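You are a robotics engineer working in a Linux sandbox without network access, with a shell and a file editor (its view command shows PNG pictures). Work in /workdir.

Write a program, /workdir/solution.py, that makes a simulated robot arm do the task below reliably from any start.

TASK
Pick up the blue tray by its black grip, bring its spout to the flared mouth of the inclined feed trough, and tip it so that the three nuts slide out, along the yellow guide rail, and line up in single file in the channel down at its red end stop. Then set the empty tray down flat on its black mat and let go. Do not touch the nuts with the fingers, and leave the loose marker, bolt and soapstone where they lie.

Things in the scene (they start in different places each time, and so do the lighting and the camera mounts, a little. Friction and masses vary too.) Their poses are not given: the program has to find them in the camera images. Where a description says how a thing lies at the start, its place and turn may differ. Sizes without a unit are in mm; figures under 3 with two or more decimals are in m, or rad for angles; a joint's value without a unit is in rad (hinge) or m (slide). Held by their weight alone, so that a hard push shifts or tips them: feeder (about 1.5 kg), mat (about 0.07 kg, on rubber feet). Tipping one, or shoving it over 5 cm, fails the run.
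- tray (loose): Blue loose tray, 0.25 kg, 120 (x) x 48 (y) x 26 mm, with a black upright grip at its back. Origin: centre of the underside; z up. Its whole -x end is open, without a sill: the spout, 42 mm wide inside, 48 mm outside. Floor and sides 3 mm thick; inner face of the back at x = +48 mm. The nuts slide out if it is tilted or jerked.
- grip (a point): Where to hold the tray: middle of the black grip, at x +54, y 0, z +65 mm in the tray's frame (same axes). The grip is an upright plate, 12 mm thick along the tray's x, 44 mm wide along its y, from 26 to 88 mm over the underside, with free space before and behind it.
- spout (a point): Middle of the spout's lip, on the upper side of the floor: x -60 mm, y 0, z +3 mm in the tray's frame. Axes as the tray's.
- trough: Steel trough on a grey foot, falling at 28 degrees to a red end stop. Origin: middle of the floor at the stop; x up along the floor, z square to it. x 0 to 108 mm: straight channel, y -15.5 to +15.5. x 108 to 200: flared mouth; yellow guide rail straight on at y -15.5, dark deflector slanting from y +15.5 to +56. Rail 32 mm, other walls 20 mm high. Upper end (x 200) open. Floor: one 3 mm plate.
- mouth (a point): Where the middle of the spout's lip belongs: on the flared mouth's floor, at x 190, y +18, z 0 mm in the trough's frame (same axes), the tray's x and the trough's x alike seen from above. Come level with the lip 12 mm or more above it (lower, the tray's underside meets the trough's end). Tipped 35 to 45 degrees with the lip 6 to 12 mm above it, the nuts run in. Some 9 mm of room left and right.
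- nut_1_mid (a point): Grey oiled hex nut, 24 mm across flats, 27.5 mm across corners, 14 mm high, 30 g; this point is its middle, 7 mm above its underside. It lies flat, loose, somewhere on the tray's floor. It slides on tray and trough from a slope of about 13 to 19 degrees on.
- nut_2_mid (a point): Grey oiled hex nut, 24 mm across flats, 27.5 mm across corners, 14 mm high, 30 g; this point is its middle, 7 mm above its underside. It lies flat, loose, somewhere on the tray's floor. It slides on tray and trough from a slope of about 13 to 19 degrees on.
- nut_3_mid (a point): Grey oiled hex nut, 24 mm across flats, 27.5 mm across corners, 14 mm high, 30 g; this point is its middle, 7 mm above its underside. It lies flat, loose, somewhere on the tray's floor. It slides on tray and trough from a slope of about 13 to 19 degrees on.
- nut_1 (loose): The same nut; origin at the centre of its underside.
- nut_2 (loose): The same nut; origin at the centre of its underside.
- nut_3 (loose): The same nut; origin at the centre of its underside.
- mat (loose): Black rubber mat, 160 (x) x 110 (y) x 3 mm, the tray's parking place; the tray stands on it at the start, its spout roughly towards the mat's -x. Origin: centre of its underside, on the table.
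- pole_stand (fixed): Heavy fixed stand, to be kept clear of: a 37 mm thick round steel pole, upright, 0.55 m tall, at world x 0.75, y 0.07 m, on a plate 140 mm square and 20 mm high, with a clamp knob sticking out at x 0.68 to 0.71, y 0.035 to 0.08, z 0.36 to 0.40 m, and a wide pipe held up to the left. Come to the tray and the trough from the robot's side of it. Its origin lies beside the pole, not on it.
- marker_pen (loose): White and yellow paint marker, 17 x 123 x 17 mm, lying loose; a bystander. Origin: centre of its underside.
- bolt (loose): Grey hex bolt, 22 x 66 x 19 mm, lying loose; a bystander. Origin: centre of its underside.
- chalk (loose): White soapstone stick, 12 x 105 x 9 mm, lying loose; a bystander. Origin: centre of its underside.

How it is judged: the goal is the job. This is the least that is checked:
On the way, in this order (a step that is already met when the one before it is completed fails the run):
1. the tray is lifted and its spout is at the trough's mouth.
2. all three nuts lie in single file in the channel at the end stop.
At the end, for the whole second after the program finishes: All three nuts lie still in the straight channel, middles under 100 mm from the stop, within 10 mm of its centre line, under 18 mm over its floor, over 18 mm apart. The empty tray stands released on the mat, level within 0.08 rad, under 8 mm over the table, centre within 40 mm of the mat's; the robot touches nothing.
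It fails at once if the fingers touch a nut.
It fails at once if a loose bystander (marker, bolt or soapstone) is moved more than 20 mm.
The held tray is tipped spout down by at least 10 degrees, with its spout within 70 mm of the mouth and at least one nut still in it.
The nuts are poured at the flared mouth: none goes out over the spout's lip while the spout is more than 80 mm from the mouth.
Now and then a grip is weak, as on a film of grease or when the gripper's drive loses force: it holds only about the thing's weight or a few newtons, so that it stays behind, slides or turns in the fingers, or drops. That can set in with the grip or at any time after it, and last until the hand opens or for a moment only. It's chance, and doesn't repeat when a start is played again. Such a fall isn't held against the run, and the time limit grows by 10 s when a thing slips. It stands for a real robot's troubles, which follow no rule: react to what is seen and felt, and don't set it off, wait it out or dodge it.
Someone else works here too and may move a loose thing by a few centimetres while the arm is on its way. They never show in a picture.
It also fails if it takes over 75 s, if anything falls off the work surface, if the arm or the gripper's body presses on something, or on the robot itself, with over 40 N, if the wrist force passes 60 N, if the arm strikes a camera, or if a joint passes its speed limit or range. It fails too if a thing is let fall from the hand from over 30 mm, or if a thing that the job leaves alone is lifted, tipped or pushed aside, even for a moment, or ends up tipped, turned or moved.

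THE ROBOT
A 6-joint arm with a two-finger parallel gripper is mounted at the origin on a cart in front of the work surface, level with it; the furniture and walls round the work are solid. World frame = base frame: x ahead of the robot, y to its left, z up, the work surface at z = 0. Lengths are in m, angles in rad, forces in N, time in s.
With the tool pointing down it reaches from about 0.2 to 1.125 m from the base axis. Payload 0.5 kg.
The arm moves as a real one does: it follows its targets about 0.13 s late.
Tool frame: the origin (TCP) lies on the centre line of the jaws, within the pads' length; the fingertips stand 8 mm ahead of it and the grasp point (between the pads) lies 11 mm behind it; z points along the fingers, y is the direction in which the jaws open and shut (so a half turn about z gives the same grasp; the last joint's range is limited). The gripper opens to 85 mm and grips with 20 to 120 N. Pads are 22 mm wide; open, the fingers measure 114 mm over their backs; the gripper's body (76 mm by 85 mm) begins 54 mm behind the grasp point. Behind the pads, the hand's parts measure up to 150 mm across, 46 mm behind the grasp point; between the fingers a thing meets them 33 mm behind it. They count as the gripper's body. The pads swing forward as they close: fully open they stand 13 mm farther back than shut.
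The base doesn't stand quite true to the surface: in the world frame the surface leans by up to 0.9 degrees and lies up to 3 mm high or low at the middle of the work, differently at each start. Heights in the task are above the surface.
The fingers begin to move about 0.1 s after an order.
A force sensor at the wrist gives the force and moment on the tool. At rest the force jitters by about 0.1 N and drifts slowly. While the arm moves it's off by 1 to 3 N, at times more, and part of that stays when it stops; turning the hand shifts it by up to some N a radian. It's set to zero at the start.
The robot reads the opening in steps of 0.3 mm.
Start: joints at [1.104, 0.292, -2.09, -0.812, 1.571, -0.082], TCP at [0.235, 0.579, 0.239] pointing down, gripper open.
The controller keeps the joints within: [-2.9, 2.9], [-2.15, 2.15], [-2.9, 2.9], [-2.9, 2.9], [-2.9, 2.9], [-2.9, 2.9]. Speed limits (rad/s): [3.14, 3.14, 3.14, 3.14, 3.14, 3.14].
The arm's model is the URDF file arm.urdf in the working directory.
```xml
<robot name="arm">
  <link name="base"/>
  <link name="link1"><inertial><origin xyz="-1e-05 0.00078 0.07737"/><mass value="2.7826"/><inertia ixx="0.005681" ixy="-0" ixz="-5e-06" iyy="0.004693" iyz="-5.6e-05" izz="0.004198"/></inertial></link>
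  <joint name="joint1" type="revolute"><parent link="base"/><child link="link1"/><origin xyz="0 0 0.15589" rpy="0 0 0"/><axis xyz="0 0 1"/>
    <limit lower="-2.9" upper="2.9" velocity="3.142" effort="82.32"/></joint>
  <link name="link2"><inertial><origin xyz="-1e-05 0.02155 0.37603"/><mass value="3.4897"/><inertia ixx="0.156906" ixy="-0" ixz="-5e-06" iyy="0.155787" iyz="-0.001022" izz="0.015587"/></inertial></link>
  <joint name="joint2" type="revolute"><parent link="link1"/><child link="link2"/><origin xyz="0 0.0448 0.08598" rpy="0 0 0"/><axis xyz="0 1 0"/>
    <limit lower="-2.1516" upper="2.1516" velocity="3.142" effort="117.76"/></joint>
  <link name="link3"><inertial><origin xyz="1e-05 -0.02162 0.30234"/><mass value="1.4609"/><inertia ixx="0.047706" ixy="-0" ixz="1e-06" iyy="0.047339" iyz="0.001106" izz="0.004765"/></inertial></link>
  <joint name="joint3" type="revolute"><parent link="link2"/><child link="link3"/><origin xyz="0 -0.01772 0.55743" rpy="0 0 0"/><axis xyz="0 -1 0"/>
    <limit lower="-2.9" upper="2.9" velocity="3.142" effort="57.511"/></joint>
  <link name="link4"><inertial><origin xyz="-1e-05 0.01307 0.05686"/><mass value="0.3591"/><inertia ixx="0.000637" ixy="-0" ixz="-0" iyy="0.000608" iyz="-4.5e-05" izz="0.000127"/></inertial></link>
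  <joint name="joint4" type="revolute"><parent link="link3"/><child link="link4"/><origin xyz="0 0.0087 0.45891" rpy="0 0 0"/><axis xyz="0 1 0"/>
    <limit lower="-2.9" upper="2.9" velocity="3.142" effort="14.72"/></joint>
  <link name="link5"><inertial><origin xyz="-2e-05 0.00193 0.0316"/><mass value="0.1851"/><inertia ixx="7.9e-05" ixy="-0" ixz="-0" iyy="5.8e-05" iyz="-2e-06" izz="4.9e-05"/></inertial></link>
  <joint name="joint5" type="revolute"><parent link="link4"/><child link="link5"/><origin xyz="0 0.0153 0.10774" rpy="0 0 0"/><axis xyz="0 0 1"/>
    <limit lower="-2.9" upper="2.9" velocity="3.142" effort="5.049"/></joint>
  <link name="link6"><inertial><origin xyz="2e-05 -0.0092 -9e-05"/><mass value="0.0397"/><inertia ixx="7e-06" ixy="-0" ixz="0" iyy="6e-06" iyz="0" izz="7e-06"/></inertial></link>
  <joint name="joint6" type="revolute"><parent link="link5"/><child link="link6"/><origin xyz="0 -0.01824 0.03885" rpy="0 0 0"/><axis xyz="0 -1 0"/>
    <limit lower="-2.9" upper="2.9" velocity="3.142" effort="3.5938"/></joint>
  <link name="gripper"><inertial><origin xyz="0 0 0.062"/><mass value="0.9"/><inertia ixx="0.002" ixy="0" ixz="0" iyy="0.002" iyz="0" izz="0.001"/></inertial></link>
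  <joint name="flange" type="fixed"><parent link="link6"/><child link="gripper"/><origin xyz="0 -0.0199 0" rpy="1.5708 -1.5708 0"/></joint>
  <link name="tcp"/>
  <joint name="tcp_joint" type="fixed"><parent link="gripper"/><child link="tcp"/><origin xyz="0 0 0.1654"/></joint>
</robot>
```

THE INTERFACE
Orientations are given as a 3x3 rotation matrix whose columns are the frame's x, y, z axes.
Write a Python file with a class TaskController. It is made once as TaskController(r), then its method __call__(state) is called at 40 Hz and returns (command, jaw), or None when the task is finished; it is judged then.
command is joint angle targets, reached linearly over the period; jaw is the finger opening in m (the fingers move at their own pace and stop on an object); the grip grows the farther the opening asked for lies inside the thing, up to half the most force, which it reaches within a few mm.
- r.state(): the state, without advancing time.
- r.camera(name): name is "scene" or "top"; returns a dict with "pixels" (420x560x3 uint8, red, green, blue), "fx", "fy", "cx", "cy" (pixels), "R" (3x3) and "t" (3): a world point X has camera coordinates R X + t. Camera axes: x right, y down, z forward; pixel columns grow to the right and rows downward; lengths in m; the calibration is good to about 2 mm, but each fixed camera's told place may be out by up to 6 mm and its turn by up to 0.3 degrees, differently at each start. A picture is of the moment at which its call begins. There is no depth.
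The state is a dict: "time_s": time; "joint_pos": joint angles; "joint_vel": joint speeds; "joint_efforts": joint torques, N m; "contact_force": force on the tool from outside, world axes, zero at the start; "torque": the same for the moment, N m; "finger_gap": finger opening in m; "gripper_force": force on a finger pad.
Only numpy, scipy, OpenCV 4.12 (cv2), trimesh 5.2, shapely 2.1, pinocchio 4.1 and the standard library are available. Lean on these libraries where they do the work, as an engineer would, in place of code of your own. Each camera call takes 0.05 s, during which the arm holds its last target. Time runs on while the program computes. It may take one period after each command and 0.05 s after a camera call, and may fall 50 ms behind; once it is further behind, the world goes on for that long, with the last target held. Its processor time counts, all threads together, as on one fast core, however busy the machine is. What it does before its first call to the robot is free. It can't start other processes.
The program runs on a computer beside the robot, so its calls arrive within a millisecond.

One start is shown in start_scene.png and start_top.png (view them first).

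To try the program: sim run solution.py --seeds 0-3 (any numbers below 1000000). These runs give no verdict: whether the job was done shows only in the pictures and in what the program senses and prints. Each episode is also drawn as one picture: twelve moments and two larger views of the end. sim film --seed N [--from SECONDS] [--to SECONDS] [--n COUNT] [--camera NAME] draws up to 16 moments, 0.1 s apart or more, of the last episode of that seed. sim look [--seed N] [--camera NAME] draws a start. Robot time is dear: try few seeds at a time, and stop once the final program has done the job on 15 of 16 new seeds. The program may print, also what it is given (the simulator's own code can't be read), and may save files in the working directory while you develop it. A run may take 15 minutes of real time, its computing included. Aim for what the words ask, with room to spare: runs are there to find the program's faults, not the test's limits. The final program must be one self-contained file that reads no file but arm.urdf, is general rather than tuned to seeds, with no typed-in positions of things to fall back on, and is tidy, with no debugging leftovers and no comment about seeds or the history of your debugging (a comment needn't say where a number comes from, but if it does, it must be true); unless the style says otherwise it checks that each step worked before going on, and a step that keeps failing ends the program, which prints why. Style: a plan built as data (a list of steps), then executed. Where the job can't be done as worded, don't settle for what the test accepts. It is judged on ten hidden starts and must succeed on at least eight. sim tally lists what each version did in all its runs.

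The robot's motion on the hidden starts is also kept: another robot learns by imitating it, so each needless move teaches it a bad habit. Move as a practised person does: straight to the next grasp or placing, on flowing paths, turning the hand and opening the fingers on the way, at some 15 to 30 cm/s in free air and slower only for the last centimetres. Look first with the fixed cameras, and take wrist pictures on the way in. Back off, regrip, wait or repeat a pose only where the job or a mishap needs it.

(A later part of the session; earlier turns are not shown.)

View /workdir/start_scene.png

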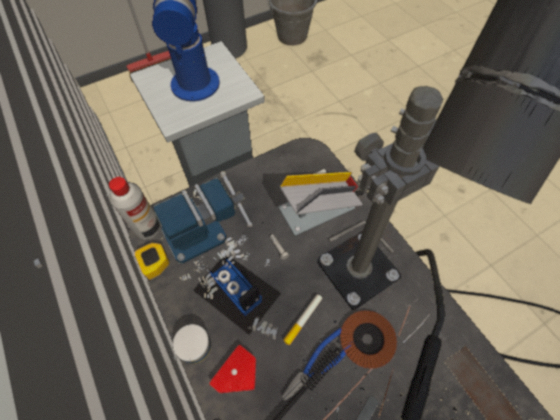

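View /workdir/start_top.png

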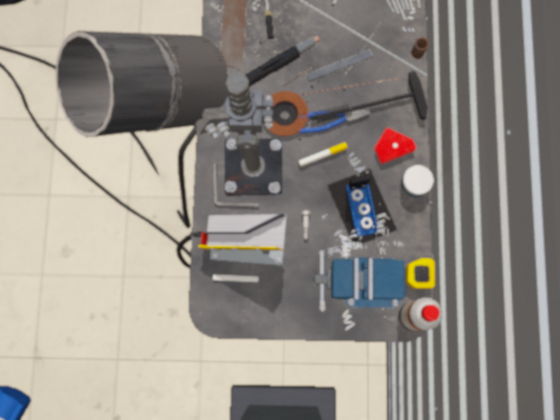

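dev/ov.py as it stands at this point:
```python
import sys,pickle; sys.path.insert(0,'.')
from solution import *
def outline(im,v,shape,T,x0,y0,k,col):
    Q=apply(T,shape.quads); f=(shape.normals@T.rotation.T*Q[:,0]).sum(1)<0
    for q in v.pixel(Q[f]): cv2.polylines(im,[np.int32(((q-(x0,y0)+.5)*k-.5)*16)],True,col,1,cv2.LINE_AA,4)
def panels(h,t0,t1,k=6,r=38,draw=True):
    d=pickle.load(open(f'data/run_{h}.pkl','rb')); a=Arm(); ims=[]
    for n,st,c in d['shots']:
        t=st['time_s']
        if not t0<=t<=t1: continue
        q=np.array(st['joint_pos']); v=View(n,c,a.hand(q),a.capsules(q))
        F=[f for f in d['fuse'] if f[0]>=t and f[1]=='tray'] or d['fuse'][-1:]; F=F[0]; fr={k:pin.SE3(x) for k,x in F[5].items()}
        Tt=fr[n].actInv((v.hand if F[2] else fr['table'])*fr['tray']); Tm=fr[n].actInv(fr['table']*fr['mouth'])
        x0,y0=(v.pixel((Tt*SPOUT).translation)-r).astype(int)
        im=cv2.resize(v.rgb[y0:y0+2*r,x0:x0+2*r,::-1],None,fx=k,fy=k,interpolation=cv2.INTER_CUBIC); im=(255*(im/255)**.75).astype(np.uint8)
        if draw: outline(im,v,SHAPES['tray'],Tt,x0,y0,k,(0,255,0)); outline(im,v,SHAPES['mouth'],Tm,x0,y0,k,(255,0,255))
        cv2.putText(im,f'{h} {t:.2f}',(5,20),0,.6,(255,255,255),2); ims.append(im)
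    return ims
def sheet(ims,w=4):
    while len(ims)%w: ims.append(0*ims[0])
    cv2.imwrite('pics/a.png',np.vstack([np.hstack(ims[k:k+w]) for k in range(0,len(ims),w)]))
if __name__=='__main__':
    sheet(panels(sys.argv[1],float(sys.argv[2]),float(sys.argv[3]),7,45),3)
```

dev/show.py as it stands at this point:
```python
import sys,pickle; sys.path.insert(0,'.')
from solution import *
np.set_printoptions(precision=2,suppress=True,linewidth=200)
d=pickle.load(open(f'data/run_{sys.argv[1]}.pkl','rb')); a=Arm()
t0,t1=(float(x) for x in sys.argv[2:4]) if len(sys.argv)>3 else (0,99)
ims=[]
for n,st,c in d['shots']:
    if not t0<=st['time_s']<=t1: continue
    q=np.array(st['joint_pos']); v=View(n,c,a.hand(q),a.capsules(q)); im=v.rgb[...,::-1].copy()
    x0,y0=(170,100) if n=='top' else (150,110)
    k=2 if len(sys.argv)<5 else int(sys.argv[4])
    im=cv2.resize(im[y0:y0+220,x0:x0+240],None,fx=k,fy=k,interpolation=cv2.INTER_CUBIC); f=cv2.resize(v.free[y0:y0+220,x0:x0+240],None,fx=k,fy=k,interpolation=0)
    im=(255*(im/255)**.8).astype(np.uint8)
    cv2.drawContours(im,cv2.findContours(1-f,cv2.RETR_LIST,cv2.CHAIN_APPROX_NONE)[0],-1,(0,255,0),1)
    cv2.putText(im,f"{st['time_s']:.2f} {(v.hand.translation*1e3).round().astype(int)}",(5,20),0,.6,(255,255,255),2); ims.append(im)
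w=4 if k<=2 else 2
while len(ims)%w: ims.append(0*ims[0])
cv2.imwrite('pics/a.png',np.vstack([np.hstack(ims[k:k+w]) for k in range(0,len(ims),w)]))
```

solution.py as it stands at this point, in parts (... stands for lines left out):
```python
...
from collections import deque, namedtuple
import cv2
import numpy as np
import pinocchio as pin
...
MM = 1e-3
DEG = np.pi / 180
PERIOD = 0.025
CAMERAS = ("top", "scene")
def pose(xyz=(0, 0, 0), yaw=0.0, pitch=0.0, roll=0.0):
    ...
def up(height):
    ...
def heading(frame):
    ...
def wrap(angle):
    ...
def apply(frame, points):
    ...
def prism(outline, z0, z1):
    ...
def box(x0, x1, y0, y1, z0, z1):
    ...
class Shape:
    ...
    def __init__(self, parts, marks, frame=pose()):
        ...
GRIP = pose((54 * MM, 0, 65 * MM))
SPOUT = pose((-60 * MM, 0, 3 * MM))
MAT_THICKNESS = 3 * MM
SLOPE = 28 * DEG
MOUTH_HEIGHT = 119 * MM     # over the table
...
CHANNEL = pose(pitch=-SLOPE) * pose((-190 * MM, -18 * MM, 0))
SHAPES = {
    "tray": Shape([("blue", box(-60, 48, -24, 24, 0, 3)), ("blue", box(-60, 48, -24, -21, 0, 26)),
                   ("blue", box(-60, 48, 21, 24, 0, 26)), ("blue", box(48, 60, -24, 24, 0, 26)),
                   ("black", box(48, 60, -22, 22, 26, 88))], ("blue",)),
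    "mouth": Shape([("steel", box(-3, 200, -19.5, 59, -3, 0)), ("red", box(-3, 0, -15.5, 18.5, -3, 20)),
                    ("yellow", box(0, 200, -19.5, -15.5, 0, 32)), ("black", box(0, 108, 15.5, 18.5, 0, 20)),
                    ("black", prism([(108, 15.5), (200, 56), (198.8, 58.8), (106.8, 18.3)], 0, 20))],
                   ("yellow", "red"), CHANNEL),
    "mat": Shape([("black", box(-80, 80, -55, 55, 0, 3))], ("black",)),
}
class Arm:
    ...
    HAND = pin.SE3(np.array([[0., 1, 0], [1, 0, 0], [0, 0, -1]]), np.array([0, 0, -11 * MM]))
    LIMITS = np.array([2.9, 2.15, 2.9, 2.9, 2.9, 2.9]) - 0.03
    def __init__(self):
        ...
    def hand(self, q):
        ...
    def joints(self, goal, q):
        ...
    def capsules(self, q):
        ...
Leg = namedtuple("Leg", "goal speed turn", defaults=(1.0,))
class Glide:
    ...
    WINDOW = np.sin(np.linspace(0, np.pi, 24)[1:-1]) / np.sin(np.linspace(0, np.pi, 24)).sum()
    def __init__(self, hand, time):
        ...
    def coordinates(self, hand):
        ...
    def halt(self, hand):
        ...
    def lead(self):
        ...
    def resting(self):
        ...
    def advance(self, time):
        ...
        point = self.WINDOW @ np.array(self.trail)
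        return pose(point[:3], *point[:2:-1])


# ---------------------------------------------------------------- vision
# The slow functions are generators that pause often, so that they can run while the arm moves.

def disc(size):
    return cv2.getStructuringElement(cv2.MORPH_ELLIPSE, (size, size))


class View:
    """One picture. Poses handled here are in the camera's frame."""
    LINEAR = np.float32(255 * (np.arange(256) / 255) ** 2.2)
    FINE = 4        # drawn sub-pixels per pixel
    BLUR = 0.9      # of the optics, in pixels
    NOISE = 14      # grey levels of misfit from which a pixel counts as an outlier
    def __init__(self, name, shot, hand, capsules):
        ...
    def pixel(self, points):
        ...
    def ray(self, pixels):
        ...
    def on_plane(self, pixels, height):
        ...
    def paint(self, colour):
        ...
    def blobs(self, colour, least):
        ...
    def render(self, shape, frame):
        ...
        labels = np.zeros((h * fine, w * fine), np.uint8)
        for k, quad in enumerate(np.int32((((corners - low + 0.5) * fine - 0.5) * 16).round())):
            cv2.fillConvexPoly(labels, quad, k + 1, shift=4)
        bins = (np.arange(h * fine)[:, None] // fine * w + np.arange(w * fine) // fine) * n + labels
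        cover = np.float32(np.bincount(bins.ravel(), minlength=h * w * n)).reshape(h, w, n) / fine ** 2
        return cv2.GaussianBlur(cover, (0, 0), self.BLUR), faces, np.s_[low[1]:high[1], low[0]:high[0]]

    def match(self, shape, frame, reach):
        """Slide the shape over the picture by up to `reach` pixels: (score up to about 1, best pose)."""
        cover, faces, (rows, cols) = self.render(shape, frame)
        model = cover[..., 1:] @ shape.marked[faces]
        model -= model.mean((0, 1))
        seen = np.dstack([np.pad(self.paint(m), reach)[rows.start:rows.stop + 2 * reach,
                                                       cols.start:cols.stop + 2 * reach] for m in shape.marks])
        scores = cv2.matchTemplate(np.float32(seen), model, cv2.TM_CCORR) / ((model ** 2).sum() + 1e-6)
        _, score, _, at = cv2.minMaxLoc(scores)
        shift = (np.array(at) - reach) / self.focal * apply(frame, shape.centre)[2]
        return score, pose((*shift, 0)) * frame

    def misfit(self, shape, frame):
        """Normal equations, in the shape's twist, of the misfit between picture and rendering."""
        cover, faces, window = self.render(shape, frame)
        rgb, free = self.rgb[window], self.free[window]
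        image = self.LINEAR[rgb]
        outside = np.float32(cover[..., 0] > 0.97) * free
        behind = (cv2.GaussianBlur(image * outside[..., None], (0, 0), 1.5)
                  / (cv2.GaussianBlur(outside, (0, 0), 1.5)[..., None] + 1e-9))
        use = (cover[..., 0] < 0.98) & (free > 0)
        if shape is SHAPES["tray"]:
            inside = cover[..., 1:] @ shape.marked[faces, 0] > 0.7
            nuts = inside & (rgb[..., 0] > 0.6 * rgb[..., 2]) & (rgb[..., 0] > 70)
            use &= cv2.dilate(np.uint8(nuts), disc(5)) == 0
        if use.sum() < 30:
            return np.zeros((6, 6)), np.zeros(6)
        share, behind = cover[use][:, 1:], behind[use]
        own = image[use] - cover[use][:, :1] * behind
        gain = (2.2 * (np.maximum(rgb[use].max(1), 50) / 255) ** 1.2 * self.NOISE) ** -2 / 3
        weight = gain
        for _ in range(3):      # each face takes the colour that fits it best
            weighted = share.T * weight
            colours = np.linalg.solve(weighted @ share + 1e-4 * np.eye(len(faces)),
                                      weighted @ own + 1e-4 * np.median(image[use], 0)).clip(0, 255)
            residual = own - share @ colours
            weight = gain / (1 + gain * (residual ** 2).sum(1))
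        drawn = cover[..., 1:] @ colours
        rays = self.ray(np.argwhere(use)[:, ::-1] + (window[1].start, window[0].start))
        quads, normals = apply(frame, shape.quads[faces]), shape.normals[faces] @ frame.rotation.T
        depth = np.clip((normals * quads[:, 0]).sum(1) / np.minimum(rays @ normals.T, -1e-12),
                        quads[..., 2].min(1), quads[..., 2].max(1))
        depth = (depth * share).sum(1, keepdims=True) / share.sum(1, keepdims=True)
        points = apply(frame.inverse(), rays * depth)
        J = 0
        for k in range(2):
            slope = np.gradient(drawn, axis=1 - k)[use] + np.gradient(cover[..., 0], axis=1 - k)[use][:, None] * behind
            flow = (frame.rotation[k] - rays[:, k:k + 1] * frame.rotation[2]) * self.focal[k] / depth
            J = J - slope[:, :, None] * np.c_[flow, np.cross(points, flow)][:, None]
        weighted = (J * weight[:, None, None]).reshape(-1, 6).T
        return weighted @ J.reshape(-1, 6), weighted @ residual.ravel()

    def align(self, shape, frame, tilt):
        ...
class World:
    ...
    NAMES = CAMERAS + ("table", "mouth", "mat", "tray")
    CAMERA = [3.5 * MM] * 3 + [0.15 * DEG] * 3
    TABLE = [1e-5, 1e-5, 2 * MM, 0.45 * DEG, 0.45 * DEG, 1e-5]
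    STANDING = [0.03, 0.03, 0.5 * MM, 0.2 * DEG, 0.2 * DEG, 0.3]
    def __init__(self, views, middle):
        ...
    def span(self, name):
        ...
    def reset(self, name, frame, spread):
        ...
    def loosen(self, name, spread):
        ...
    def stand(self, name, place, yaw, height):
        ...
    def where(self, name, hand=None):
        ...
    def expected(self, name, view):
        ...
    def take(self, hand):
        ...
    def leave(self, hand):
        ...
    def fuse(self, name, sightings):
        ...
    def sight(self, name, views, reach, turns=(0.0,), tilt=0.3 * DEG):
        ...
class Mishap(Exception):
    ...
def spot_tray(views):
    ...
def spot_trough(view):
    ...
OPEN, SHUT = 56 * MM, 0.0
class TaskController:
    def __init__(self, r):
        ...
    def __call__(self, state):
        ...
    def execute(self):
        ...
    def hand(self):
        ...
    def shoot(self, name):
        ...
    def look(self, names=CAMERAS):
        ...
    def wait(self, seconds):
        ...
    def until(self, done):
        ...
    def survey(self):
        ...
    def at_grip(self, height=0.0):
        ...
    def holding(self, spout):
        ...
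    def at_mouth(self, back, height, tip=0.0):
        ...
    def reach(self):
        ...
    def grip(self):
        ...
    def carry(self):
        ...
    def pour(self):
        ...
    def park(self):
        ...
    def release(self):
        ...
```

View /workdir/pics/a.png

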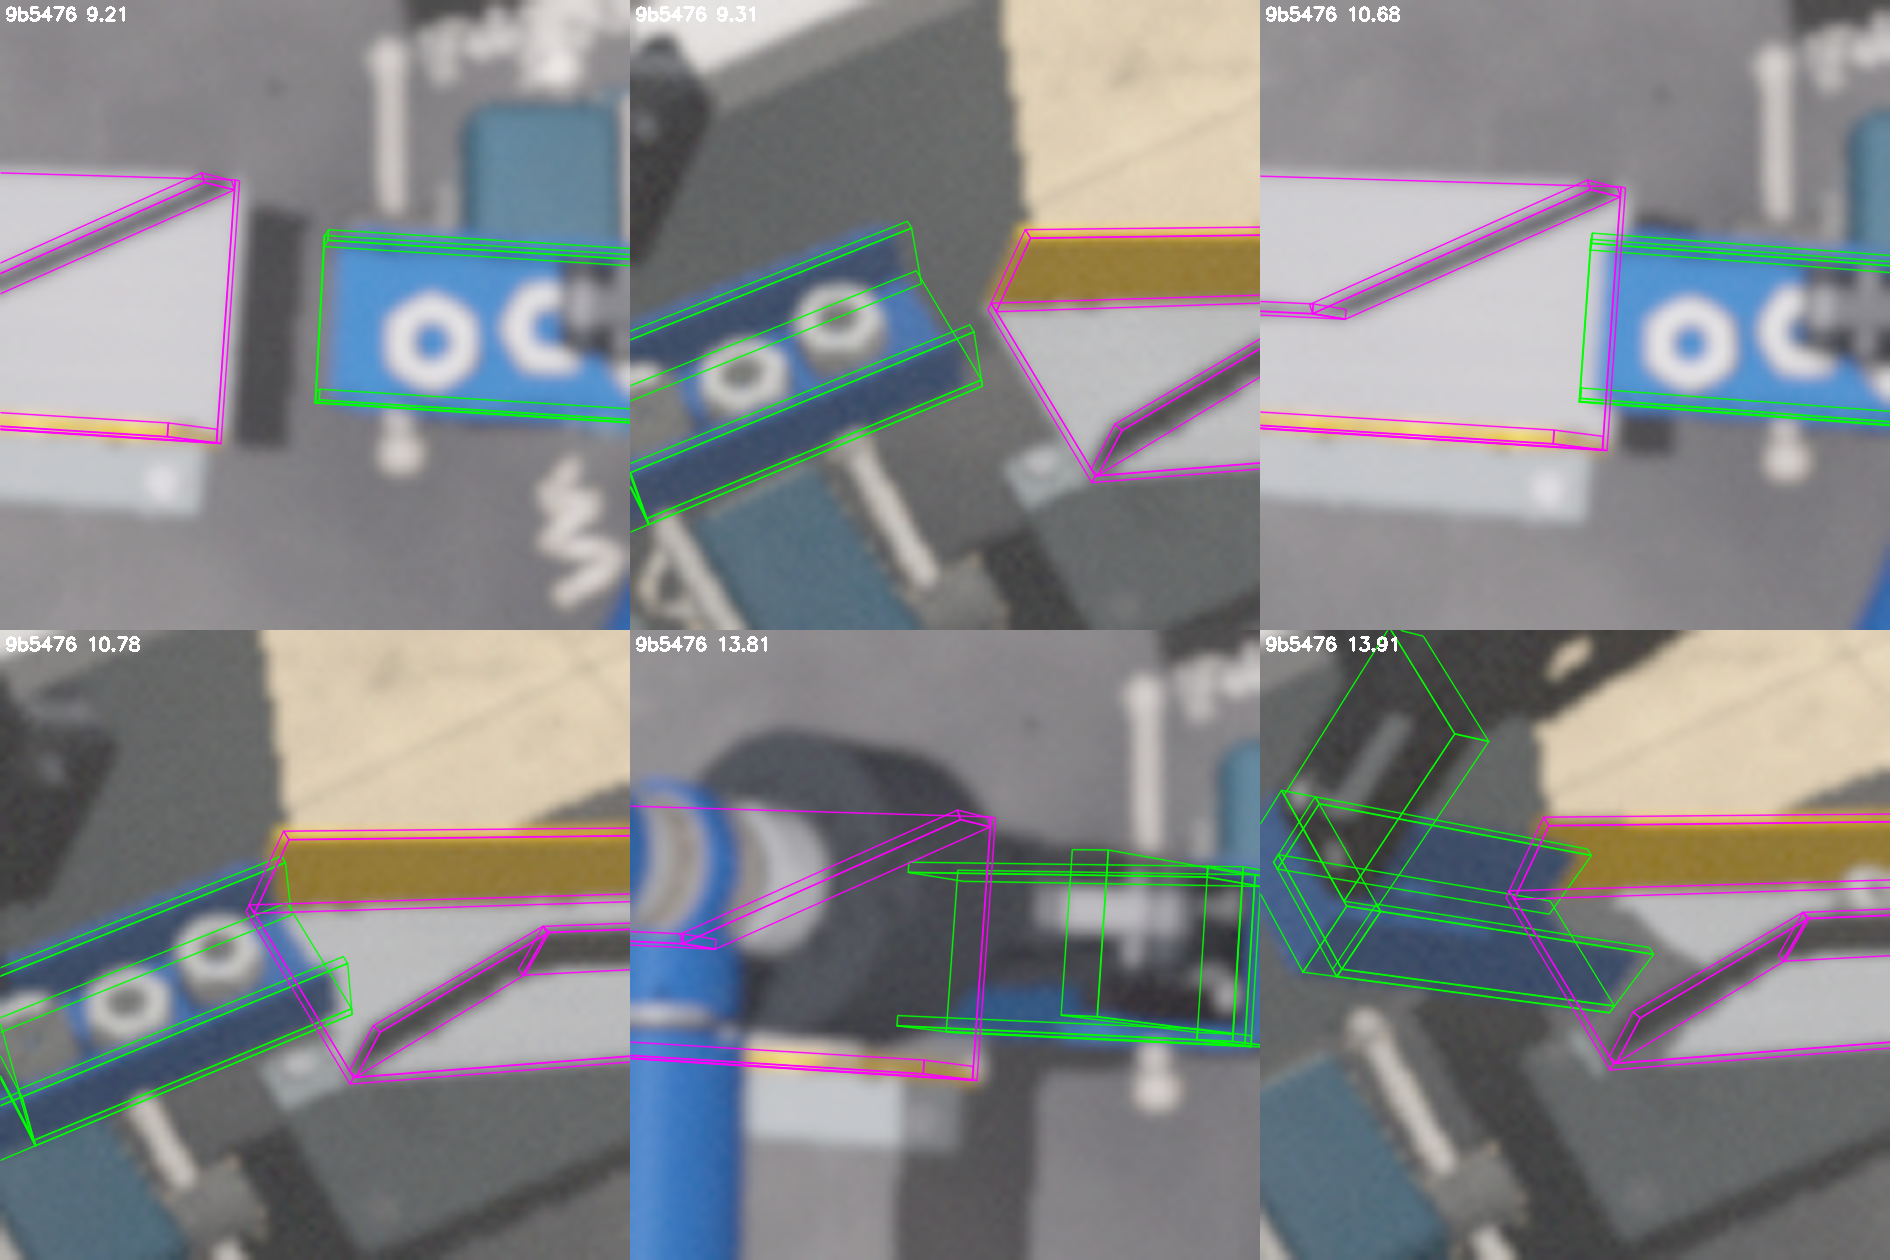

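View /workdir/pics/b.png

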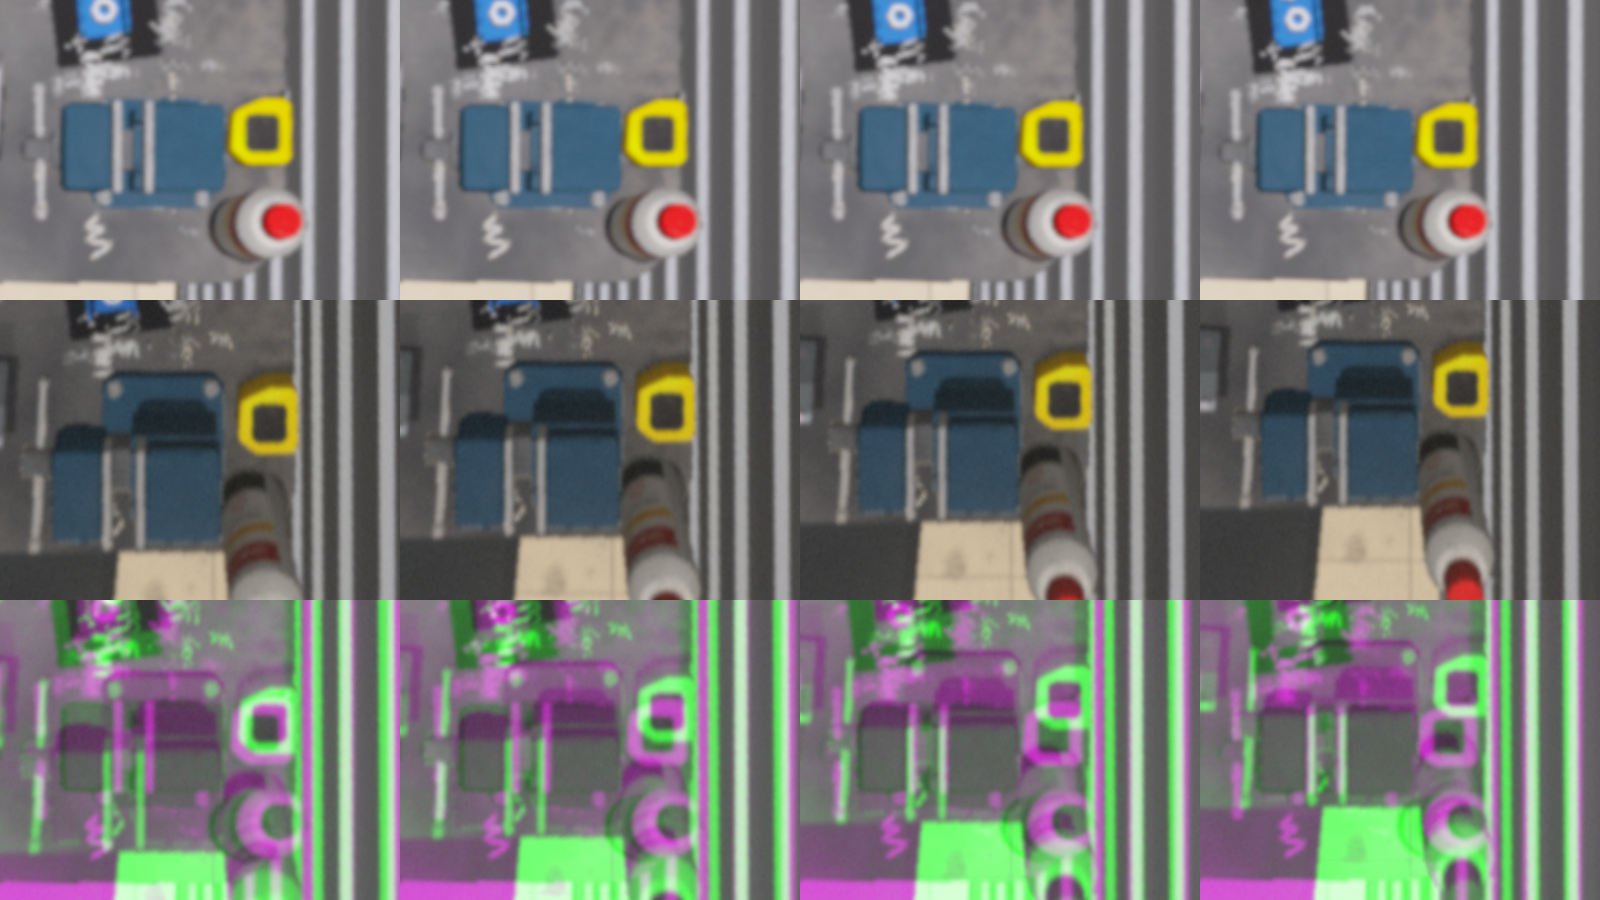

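```bash
cd /workdir; python3 - <<'E'
s=open('solution.py').read()
a=s.index("    def match(self"); b=s.index("    def misfit(")
s=s[:a]+'''    def match(self, shape, frame, reach):
        """Slide the shape over the picture by up to `reach` pixels; parts behind the arm don't count."""
        cover, faces, (rows, cols) = self.render(shape, frame)
        model = cover[..., 1:] @ shape.marked[faces]
        around = cv2.dilate(model, disc(7)).reshape(model.shape) - model
        cut = lambda image: np.float32(np.pad(image, reach)[rows.start:rows.stop + 2 * reach,
                                                            cols.start:cols.stop + 2 * reach])
        seen = np.dstack([cut(self.paint(mark)) for mark in shape.marks])
        visible = cv2.matchTemplate(cut(self.free), model.sum(2), cv2.TM_CCORR)
        gains = cv2.matchTemplate(seen, 2 * model - around, cv2.TM_CCORR) - visible
        _, gain, _, (u, v) = cv2.minMaxLoc(gains)
        shift = (np.array([u, v]) - reach) / self.focal * apply(frame, shape.centre)[2]
        return Match(gain, gain / (visible[v, u] + 30), visible[v, u] / (model.sum() + 1), pose((*shift, 0)) * frame)

'''+s[b:]
s=s.replace('''def disc(size):''','''Match = namedtuple("Match", "gain score visible frame")


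def disc(size):''')
open('solution.py','w').write(s)
E
cat > dev/rp.py <<'E'
import sys,pickle; sys.path.insert(0,'.'); sys.path.insert(0,'dev')
from ov import *
np.set_printoptions(precision=1,suppress=True,linewidth=200)
S=np.array([1e3]*3+[1/DEG]*3)
def run(g):
    try:
        while 1: next(g)
    except StopIteration as e: return e.value
d=pickle.load(open(f'data/run_{sys.argv[1]}.pkl','rb')); a=Arm(); ims=[];k=6;r=38
for n,st,c in d['shots']:
    t=st['time_s']
    if not any(abs(t-float(x))<.02 for x in sys.argv[2:]): continue
    q=np.array(st['joint_pos']); v=View(n,c,a.hand(q),a.capsules(q))
    F=[f for f in d['fuse'] if f[0]>=t and f[1]=='tray'][0]; fr={k:pin.SE3(x) for k,x in F[4].items()}
    if t<5: F=d['fuse'][1]; fr={k:pin.SE3(x) for k,x in F[5].items()}
    T=fr[n].actInv((v.hand if F[2] else fr['table'])*fr['tray'])
    m=v.match(SHAPES['tray'],T,8); A,info=run(v.align(SHAPES['tray'],m.frame,DEG))
    A2,_=run(v.align(SHAPES['tray'],A,DEG))
    print(n,round(t,2),np.array(m[:3])*[1,100,100],*[pin.log6(T.actInv(x)).vector*S for x in (m.frame,A,A2)])
    x0,y0=(v.pixel(T.translation)-r).astype(int)
    im=cv2.resize(v.rgb[y0:y0+2*r,x0:x0+2*r,::-1],None,fx=k,fy=k,interpolation=cv2.INTER_CUBIC); im=(255*(im/255)**.75).astype(np.uint8)
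    outline(im,v,SHAPES['tray'],A,x0,y0,k,(0,255,0)); ims.append(im)
    ims.append(cv2.resize(np.dstack([v.paint('blue')*255,v.paint('blue')*255,v.free*80])[y0:y0+2*r,x0:x0+2*r].astype(np.uint8),None,fx=k,fy=k,interpolation=0))
sheet(ims,4)
E
python3 dev/rp.py 9b5476 3.41 3.86 4.31 9.21 9.31 10.68 10.78
```

View /workdir/pics/a.png

```text
scene 3.41 [484.7  51.   99.9] [ 0.  0.  0.  0. -0.  0.] [-0.  -0.5  0.2 -0.   0.  -0.4] [ 0.1 -0.8  0.3 -0.4  0.  -0.4]
scene 3.86 [361.1  50.9  73.8] [ 1.1  1.8 -0.   0.  -0.   0. ] [ 0.2  0.7 -0.2  0.  -0.  -0.4] [ 0.1  0.4 -0.5 -0.1 -0.  -0.5]
scene 4.31 [-0.7 -2.1  0.1] [-3.4 22.6  8.5  0.  -0.   0. ] [-3.4 22.6  8.5  0.  -0.   0. ] [-3.4 22.6  8.5  0.  -0.   0. ]
top 9.21 [647.4  77.5  57.5] [ 0.1 -1.9 -0.3  0.   0.  -0. ] [-1.4 -2.5 -0.4 -0.5  0.4  0.1] [-1.5 -2.6 -0.3 -1.   0.8  0. ]
scene 9.31 [-401.9  -30.5   90.8] [  3.2 -15.4   7.1   0.    0.   -0. ] [  1.3 -15.9   7.7  -0.5  -1.2   1.8] [  1.5 -16.2   7.8  -0.8  -2.7   2.8]
top 10.68 [411.3  56.9  52.8] [ 8.   0.6  0.   0.   0.  -0. ] [ 5.1 -0.  -0.1 -0.7  0.2  0.3] [ 5.  -0.1  0.1 -1.4  0.3  0.4]
scene 10.78 [-343.4  -29.6   89.8] [  9.7 -13.3   4.3   0.    0.   -0. ] [  4.5 -14.5   6.7  -0.4   0.6  -0.8] [  3.9 -14.4   7.   -0.6   1.1  -1.2]
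```

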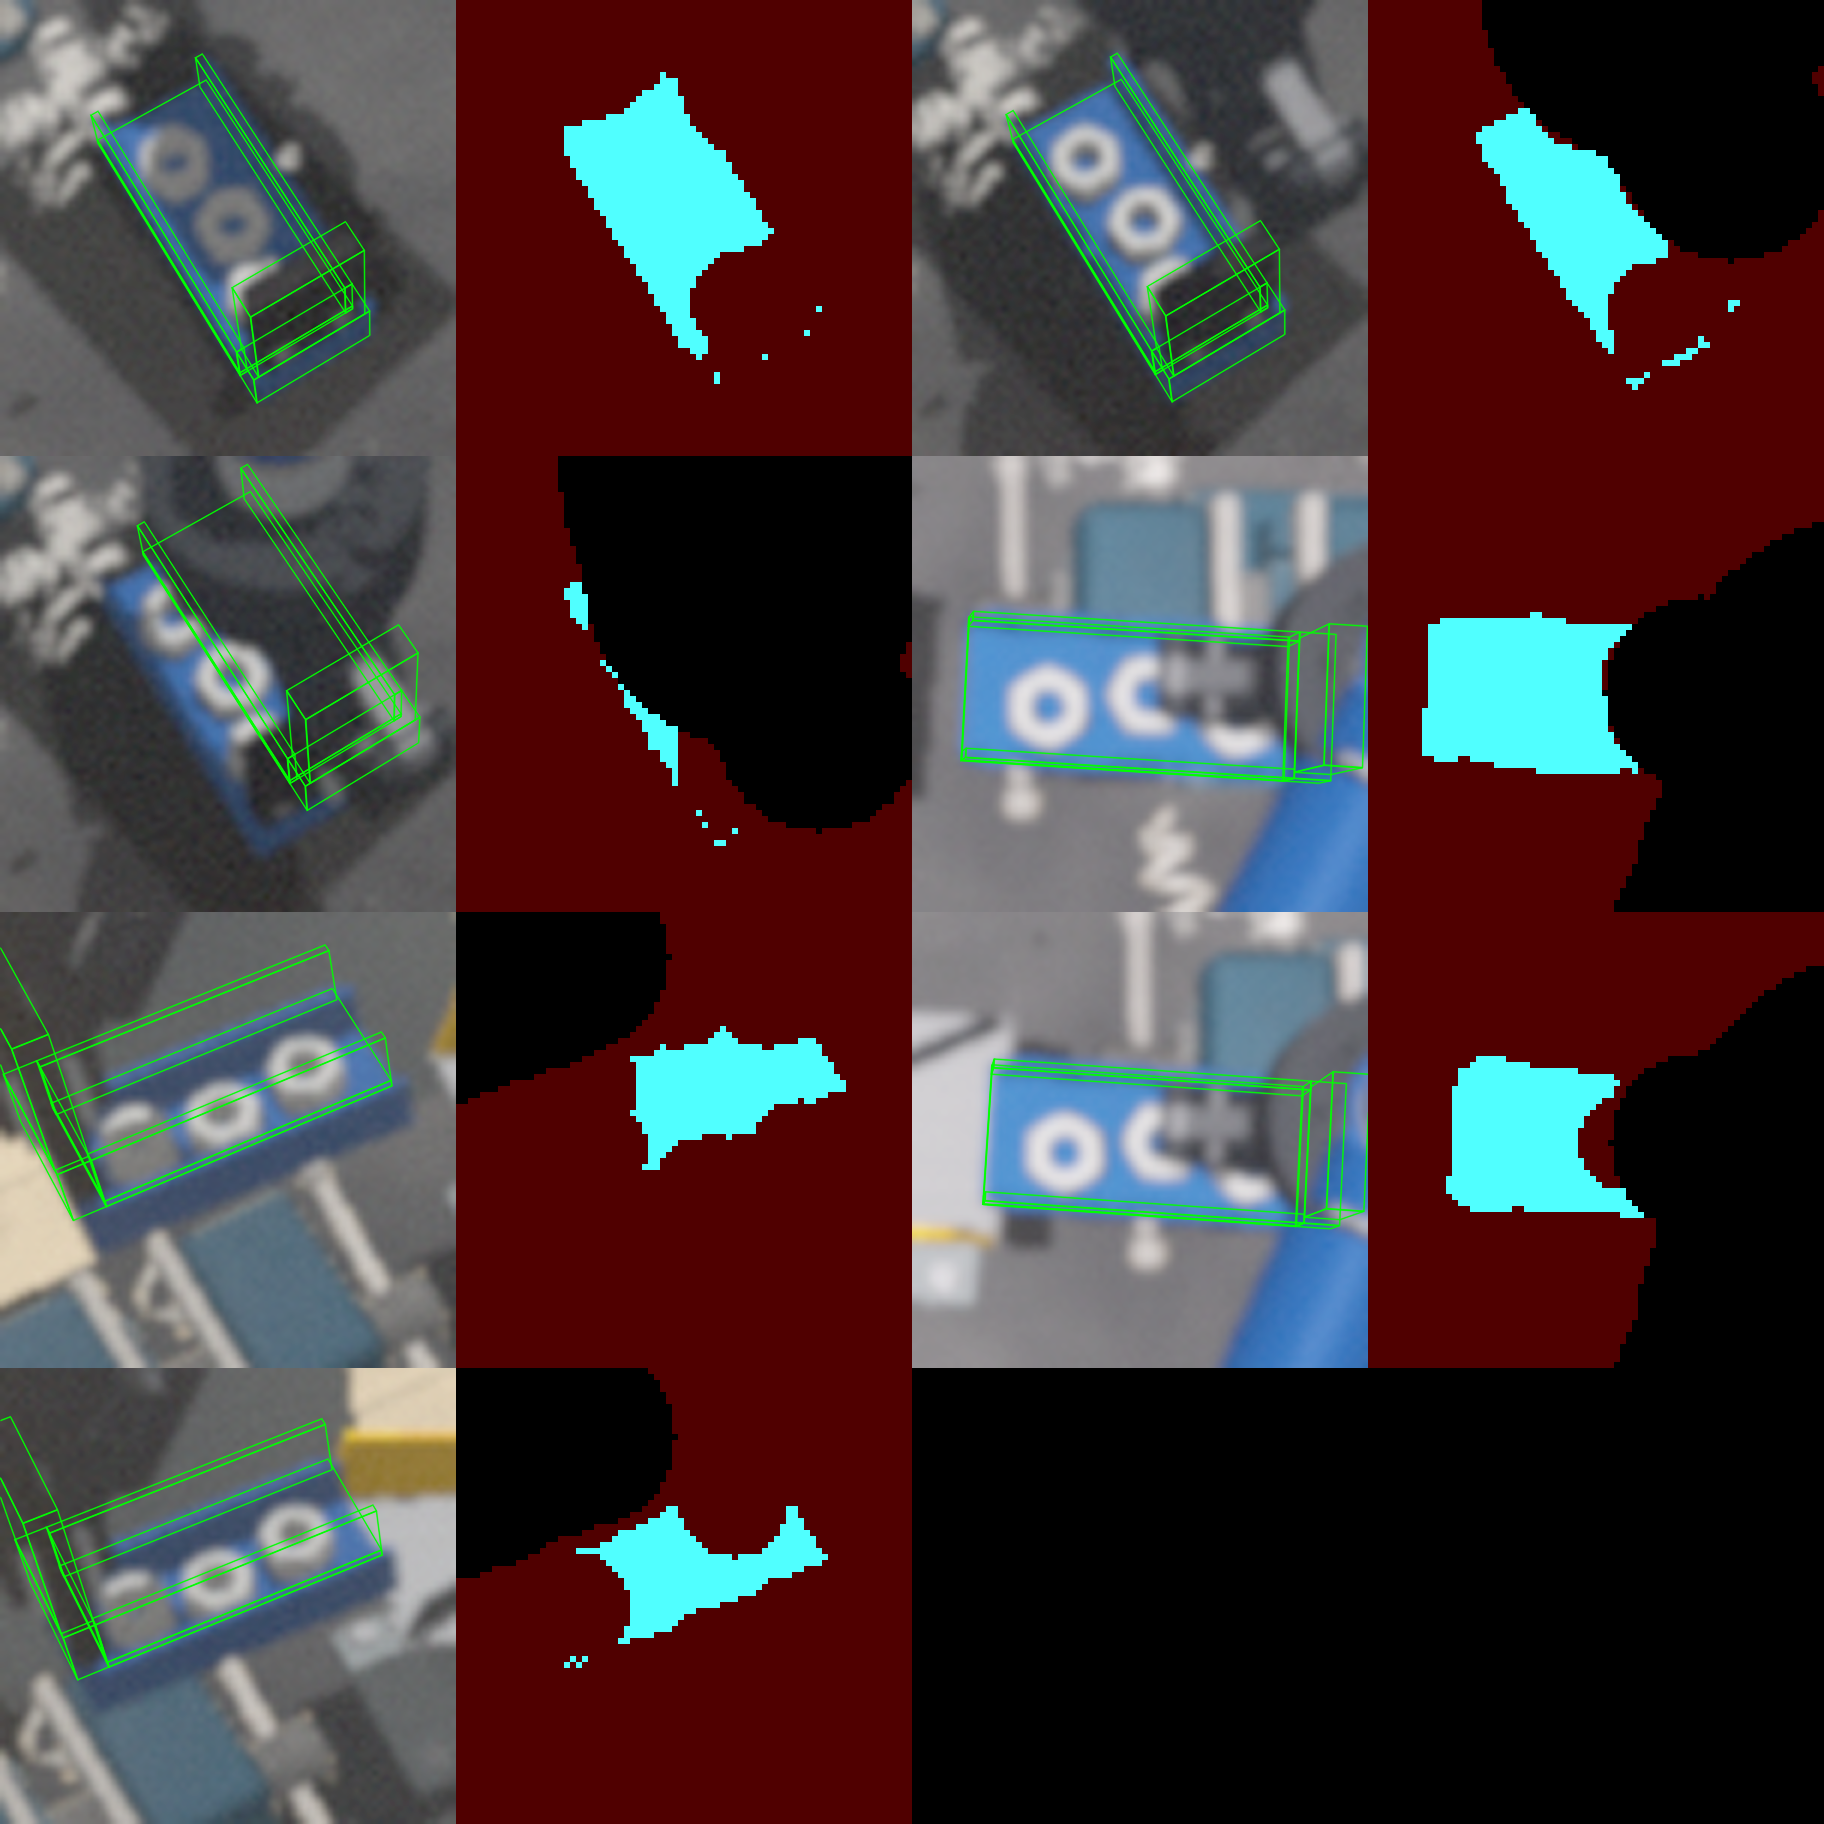

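```bash
cd /workdir; cat > dev/col.py <<'E'
import sys,pickle; sys.path.insert(0,'.'); sys.path.insert(0,'dev')
from solution import *
np.set_printoptions(precision=2,suppress=True,linewidth=200)
class R:
    def __init__(s,d): s.d=d
    def state(s): return s.d['state']
    def camera(s,n): return s.d[n]
for i in range(12):
  d=pickle.load(open(f'data/s{i}.pkl','rb'))
  for n in CAMERAS:
    v=View(n,d[n],None,[]); px=lambda P:np.int32(v.pixel(apply(v.told.inverse(),np.array(P))))
    def reg(x0,x1,y0,y1,z):
        m=np.zeros((420,560),np.uint8); cv2.fillConvexPoly(m,px([(x0,y0,z),(x1,y0,z),(x1,y1,z),(x0,y1,z)]),1); return m>0
    rgb=cv2.GaussianBlur(v.rgb,(0,0),.7); hsv=cv2.cvtColor(rgb,cv2.COLOR_RGB2HSV)
    grey=np.median(rgb[(hsv[...,1]<45)&(hsv[...,2]>30)&(hsv[...,2]<130)].astype(float)/rgb[(hsv[...,1]<45)&(hsv[...,2]>30)&(hsv[...,2]<130)].mean(1,keepdims=True),0)
    h=cv2.cvtColor(np.float32(rgb/grey/255),cv2.COLOR_RGB2HSV); bl=(h[...,1]>.35)&(h[...,0]>180)&(h[...,0]<260)&(h[...,2]>.1)
    T=reg(.59,.74,-.25,-.04,.01)&bl; V=reg(.42,.52,-.27,-.1,.1)&bl; D=T&(h[...,2]<.3)
    p=lambda m:(np.percentile(h[m][:,0],[3,50,97]).round(),np.percentile(h[m][:,1],[3,50,97]))
    print(i,n[0],grey,'tray',*p(T),'dark',*(p(D) if D.any() else ''),'vice',*p(V))
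d=pickle.load(open('data/run_9b5476.pkl','rb'))
E
python3 dev/col.py
```

```text
0 t [1.01 0.98 1.  ] tray [210. 213. 218.] [0.38 0.65 0.72] dark [216. 218. 221.] [0.4  0.51 0.56] vice [200. 201. 203.] [0.36 0.44 0.48]
0 s [1.01 1.   0.99] tray [216. 218. 221.] [0.37 0.6  0.71] dark [217. 219. 223.] [0.36 0.49 0.57] vice [202. 205. 206.] [0.36 0.39 0.43]
1 t [1.04 0.99 0.96] tray [211. 214. 219.] [0.36 0.64 0.72] dark [215. 217. 220.] [0.35 0.46 0.62] vice [201. 202. 204.] [0.37 0.46 0.5 ]
1 s [1.05 1.01 0.94] tray [215. 216. 221.] [0.37 0.67 0.75] dark [215. 218. 223.] [0.36 0.52 0.69] vice [202. 204. 205.] [0.39 0.5  0.55]
2 t [1.02 0.98 1.  ] tray [213. 216. 221.] [0.38 0.65 0.73] dark [217. 220. 225.] [0.36 0.49 0.61] vice [200. 202. 203.] [0.37 0.46 0.49]
2 s [1.02 1.   0.98] tray [215. 218. 223.] [0.39 0.69 0.77] dark [214. 218. 224.] [0.38 0.61 0.78] vice [202. 204. 205.] [0.38 0.5  0.56]
3 t [1.01 0.98 1.01] tray [210. 213. 218.] [0.37 0.66 0.73] dark [217. 221. 225.] [0.36 0.4  0.54] vice [200. 201. 203.] [0.37 0.44 0.48]
3 s [1.01 1.   0.99] tray [214. 216. 221.] [0.37 0.69 0.76] dark [214. 217. 223.] [0.37 0.58 0.74] vice [201. 203. 206.] [0.39 0.49 0.55]
4 t [1.01 0.99 1.  ] tray [207. 210. 218.] [0.37 0.67 0.74] dark [215. 217. 223.] [0.36 0.47 0.61] vice [203. 204. 205.] [0.37 0.5  0.53]
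4 s [1.03 1.   0.97] tray [214. 215. 221.] [0.37 0.64 0.73] dark [216. 219. 223.] [0.36 0.47 0.58] vice [202. 206. 208.] [0.36 0.44 0.48]
5 t [1.04 0.98 0.98] tray [210. 213. 222.] [0.37 0.67 0.75] dark [219. 222. 226.] [0.35 0.39 0.6 ] vice [205. 206. 208.] [0.38 0.52 0.56]
5 s [1.04 1.   0.97] tray [215. 217. 223.] [0.38 0.72 0.78] dark [215. 219. 226.] [0.36 0.54 0.74] vice [202. 207. 209.] [0.4  0.56 0.59]
6 t [1.01 0.98 1.02] tray [212. 216. 222.] [0.36 0.56 0.65] dark vice [203. 204. 205.] [0.36 0.39 0.41]
6 s [1.02 0.99 0.99] tray [215. 217. 223.] [0.37 0.6  0.72] dark [218. 221. 225.] [0.36 0.45 0.55] vice [202. 204. 206.] [0.39 0.5  0.54]
7 t [1.01 0.98 1.01] tray [209. 213. 220.] [0.37 0.67 0.74] dark [216. 218. 223.] [0.36 0.45 0.62] vice [202. 203. 205.] [0.37 0.48 0.51]
7 s [1.02 1.   0.98] tray [215. 217. 222.] [0.36 0.65 0.73] dark [217. 220. 224.] [0.35 0.44 0.6 ] vice [203. 206. 207.] [0.37 0.45 0.48]
8 t [1.05 0.99 0.96] tray [210. 213. 219.] [0.37 0.67 0.75] dark [216. 219. 225.] [0.36 0.42 0.65] vice [205. 207. 210.] [0.38 0.55 0.59]
8 s [1.06 1.   0.94] tray [215. 217. 222.] [0.37 0.61 0.72] dark [216. 220. 223.] [0.36 0.46 0.58] vice [204. 210. 211.] [0.38 0.52 0.55]
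9 t [1.02 0.98 1.  ] tray [210. 213. 219.] [0.39 0.67 0.75] dark [215. 218. 222.] [0.36 0.53 0.67] vice [202. 204. 205.] [0.37 0.48 0.52]
9 s [1.01 0.99 0.99] tray [214. 216. 220.] [0.38 0.69 0.77] dark [214. 217. 222.] [0.36 0.57 0.76] vice [202. 205. 206.] [0.39 0.52 0.57]
10 t [1.03 0.98 0.99] tray [211. 214. 219.] [0.38 0.61 0.68] dark [219. 220. 222.] [0.35 0.41 0.47] vice [200. 202. 204.] [0.36 0.42 0.46]
10 s [1.04 1.   0.96] tray [215. 217. 221.] [0.37 0.62 0.71] dark [216. 219. 222.] [0.36 0.47 0.58] vice [203. 205. 206.] [0.35 0.38 0.41]
11 t [1.01 0.98 1.01] tray [212. 215. 220.] [0.37 0.64 0.73] dark [217. 218. 222.] [0.35 0.48 0.6 ] vice [200. 201. 203.] [0.37 0.45 0.49]
11 s [1.02 0.99 0.98] tray [215. 217. 222.] [0.39 0.7  0.78] dark [215. 217. 223.] [0.39 0.67 0.79] vice [201. 204. 206.] [0.39 0.51 0.57]
```

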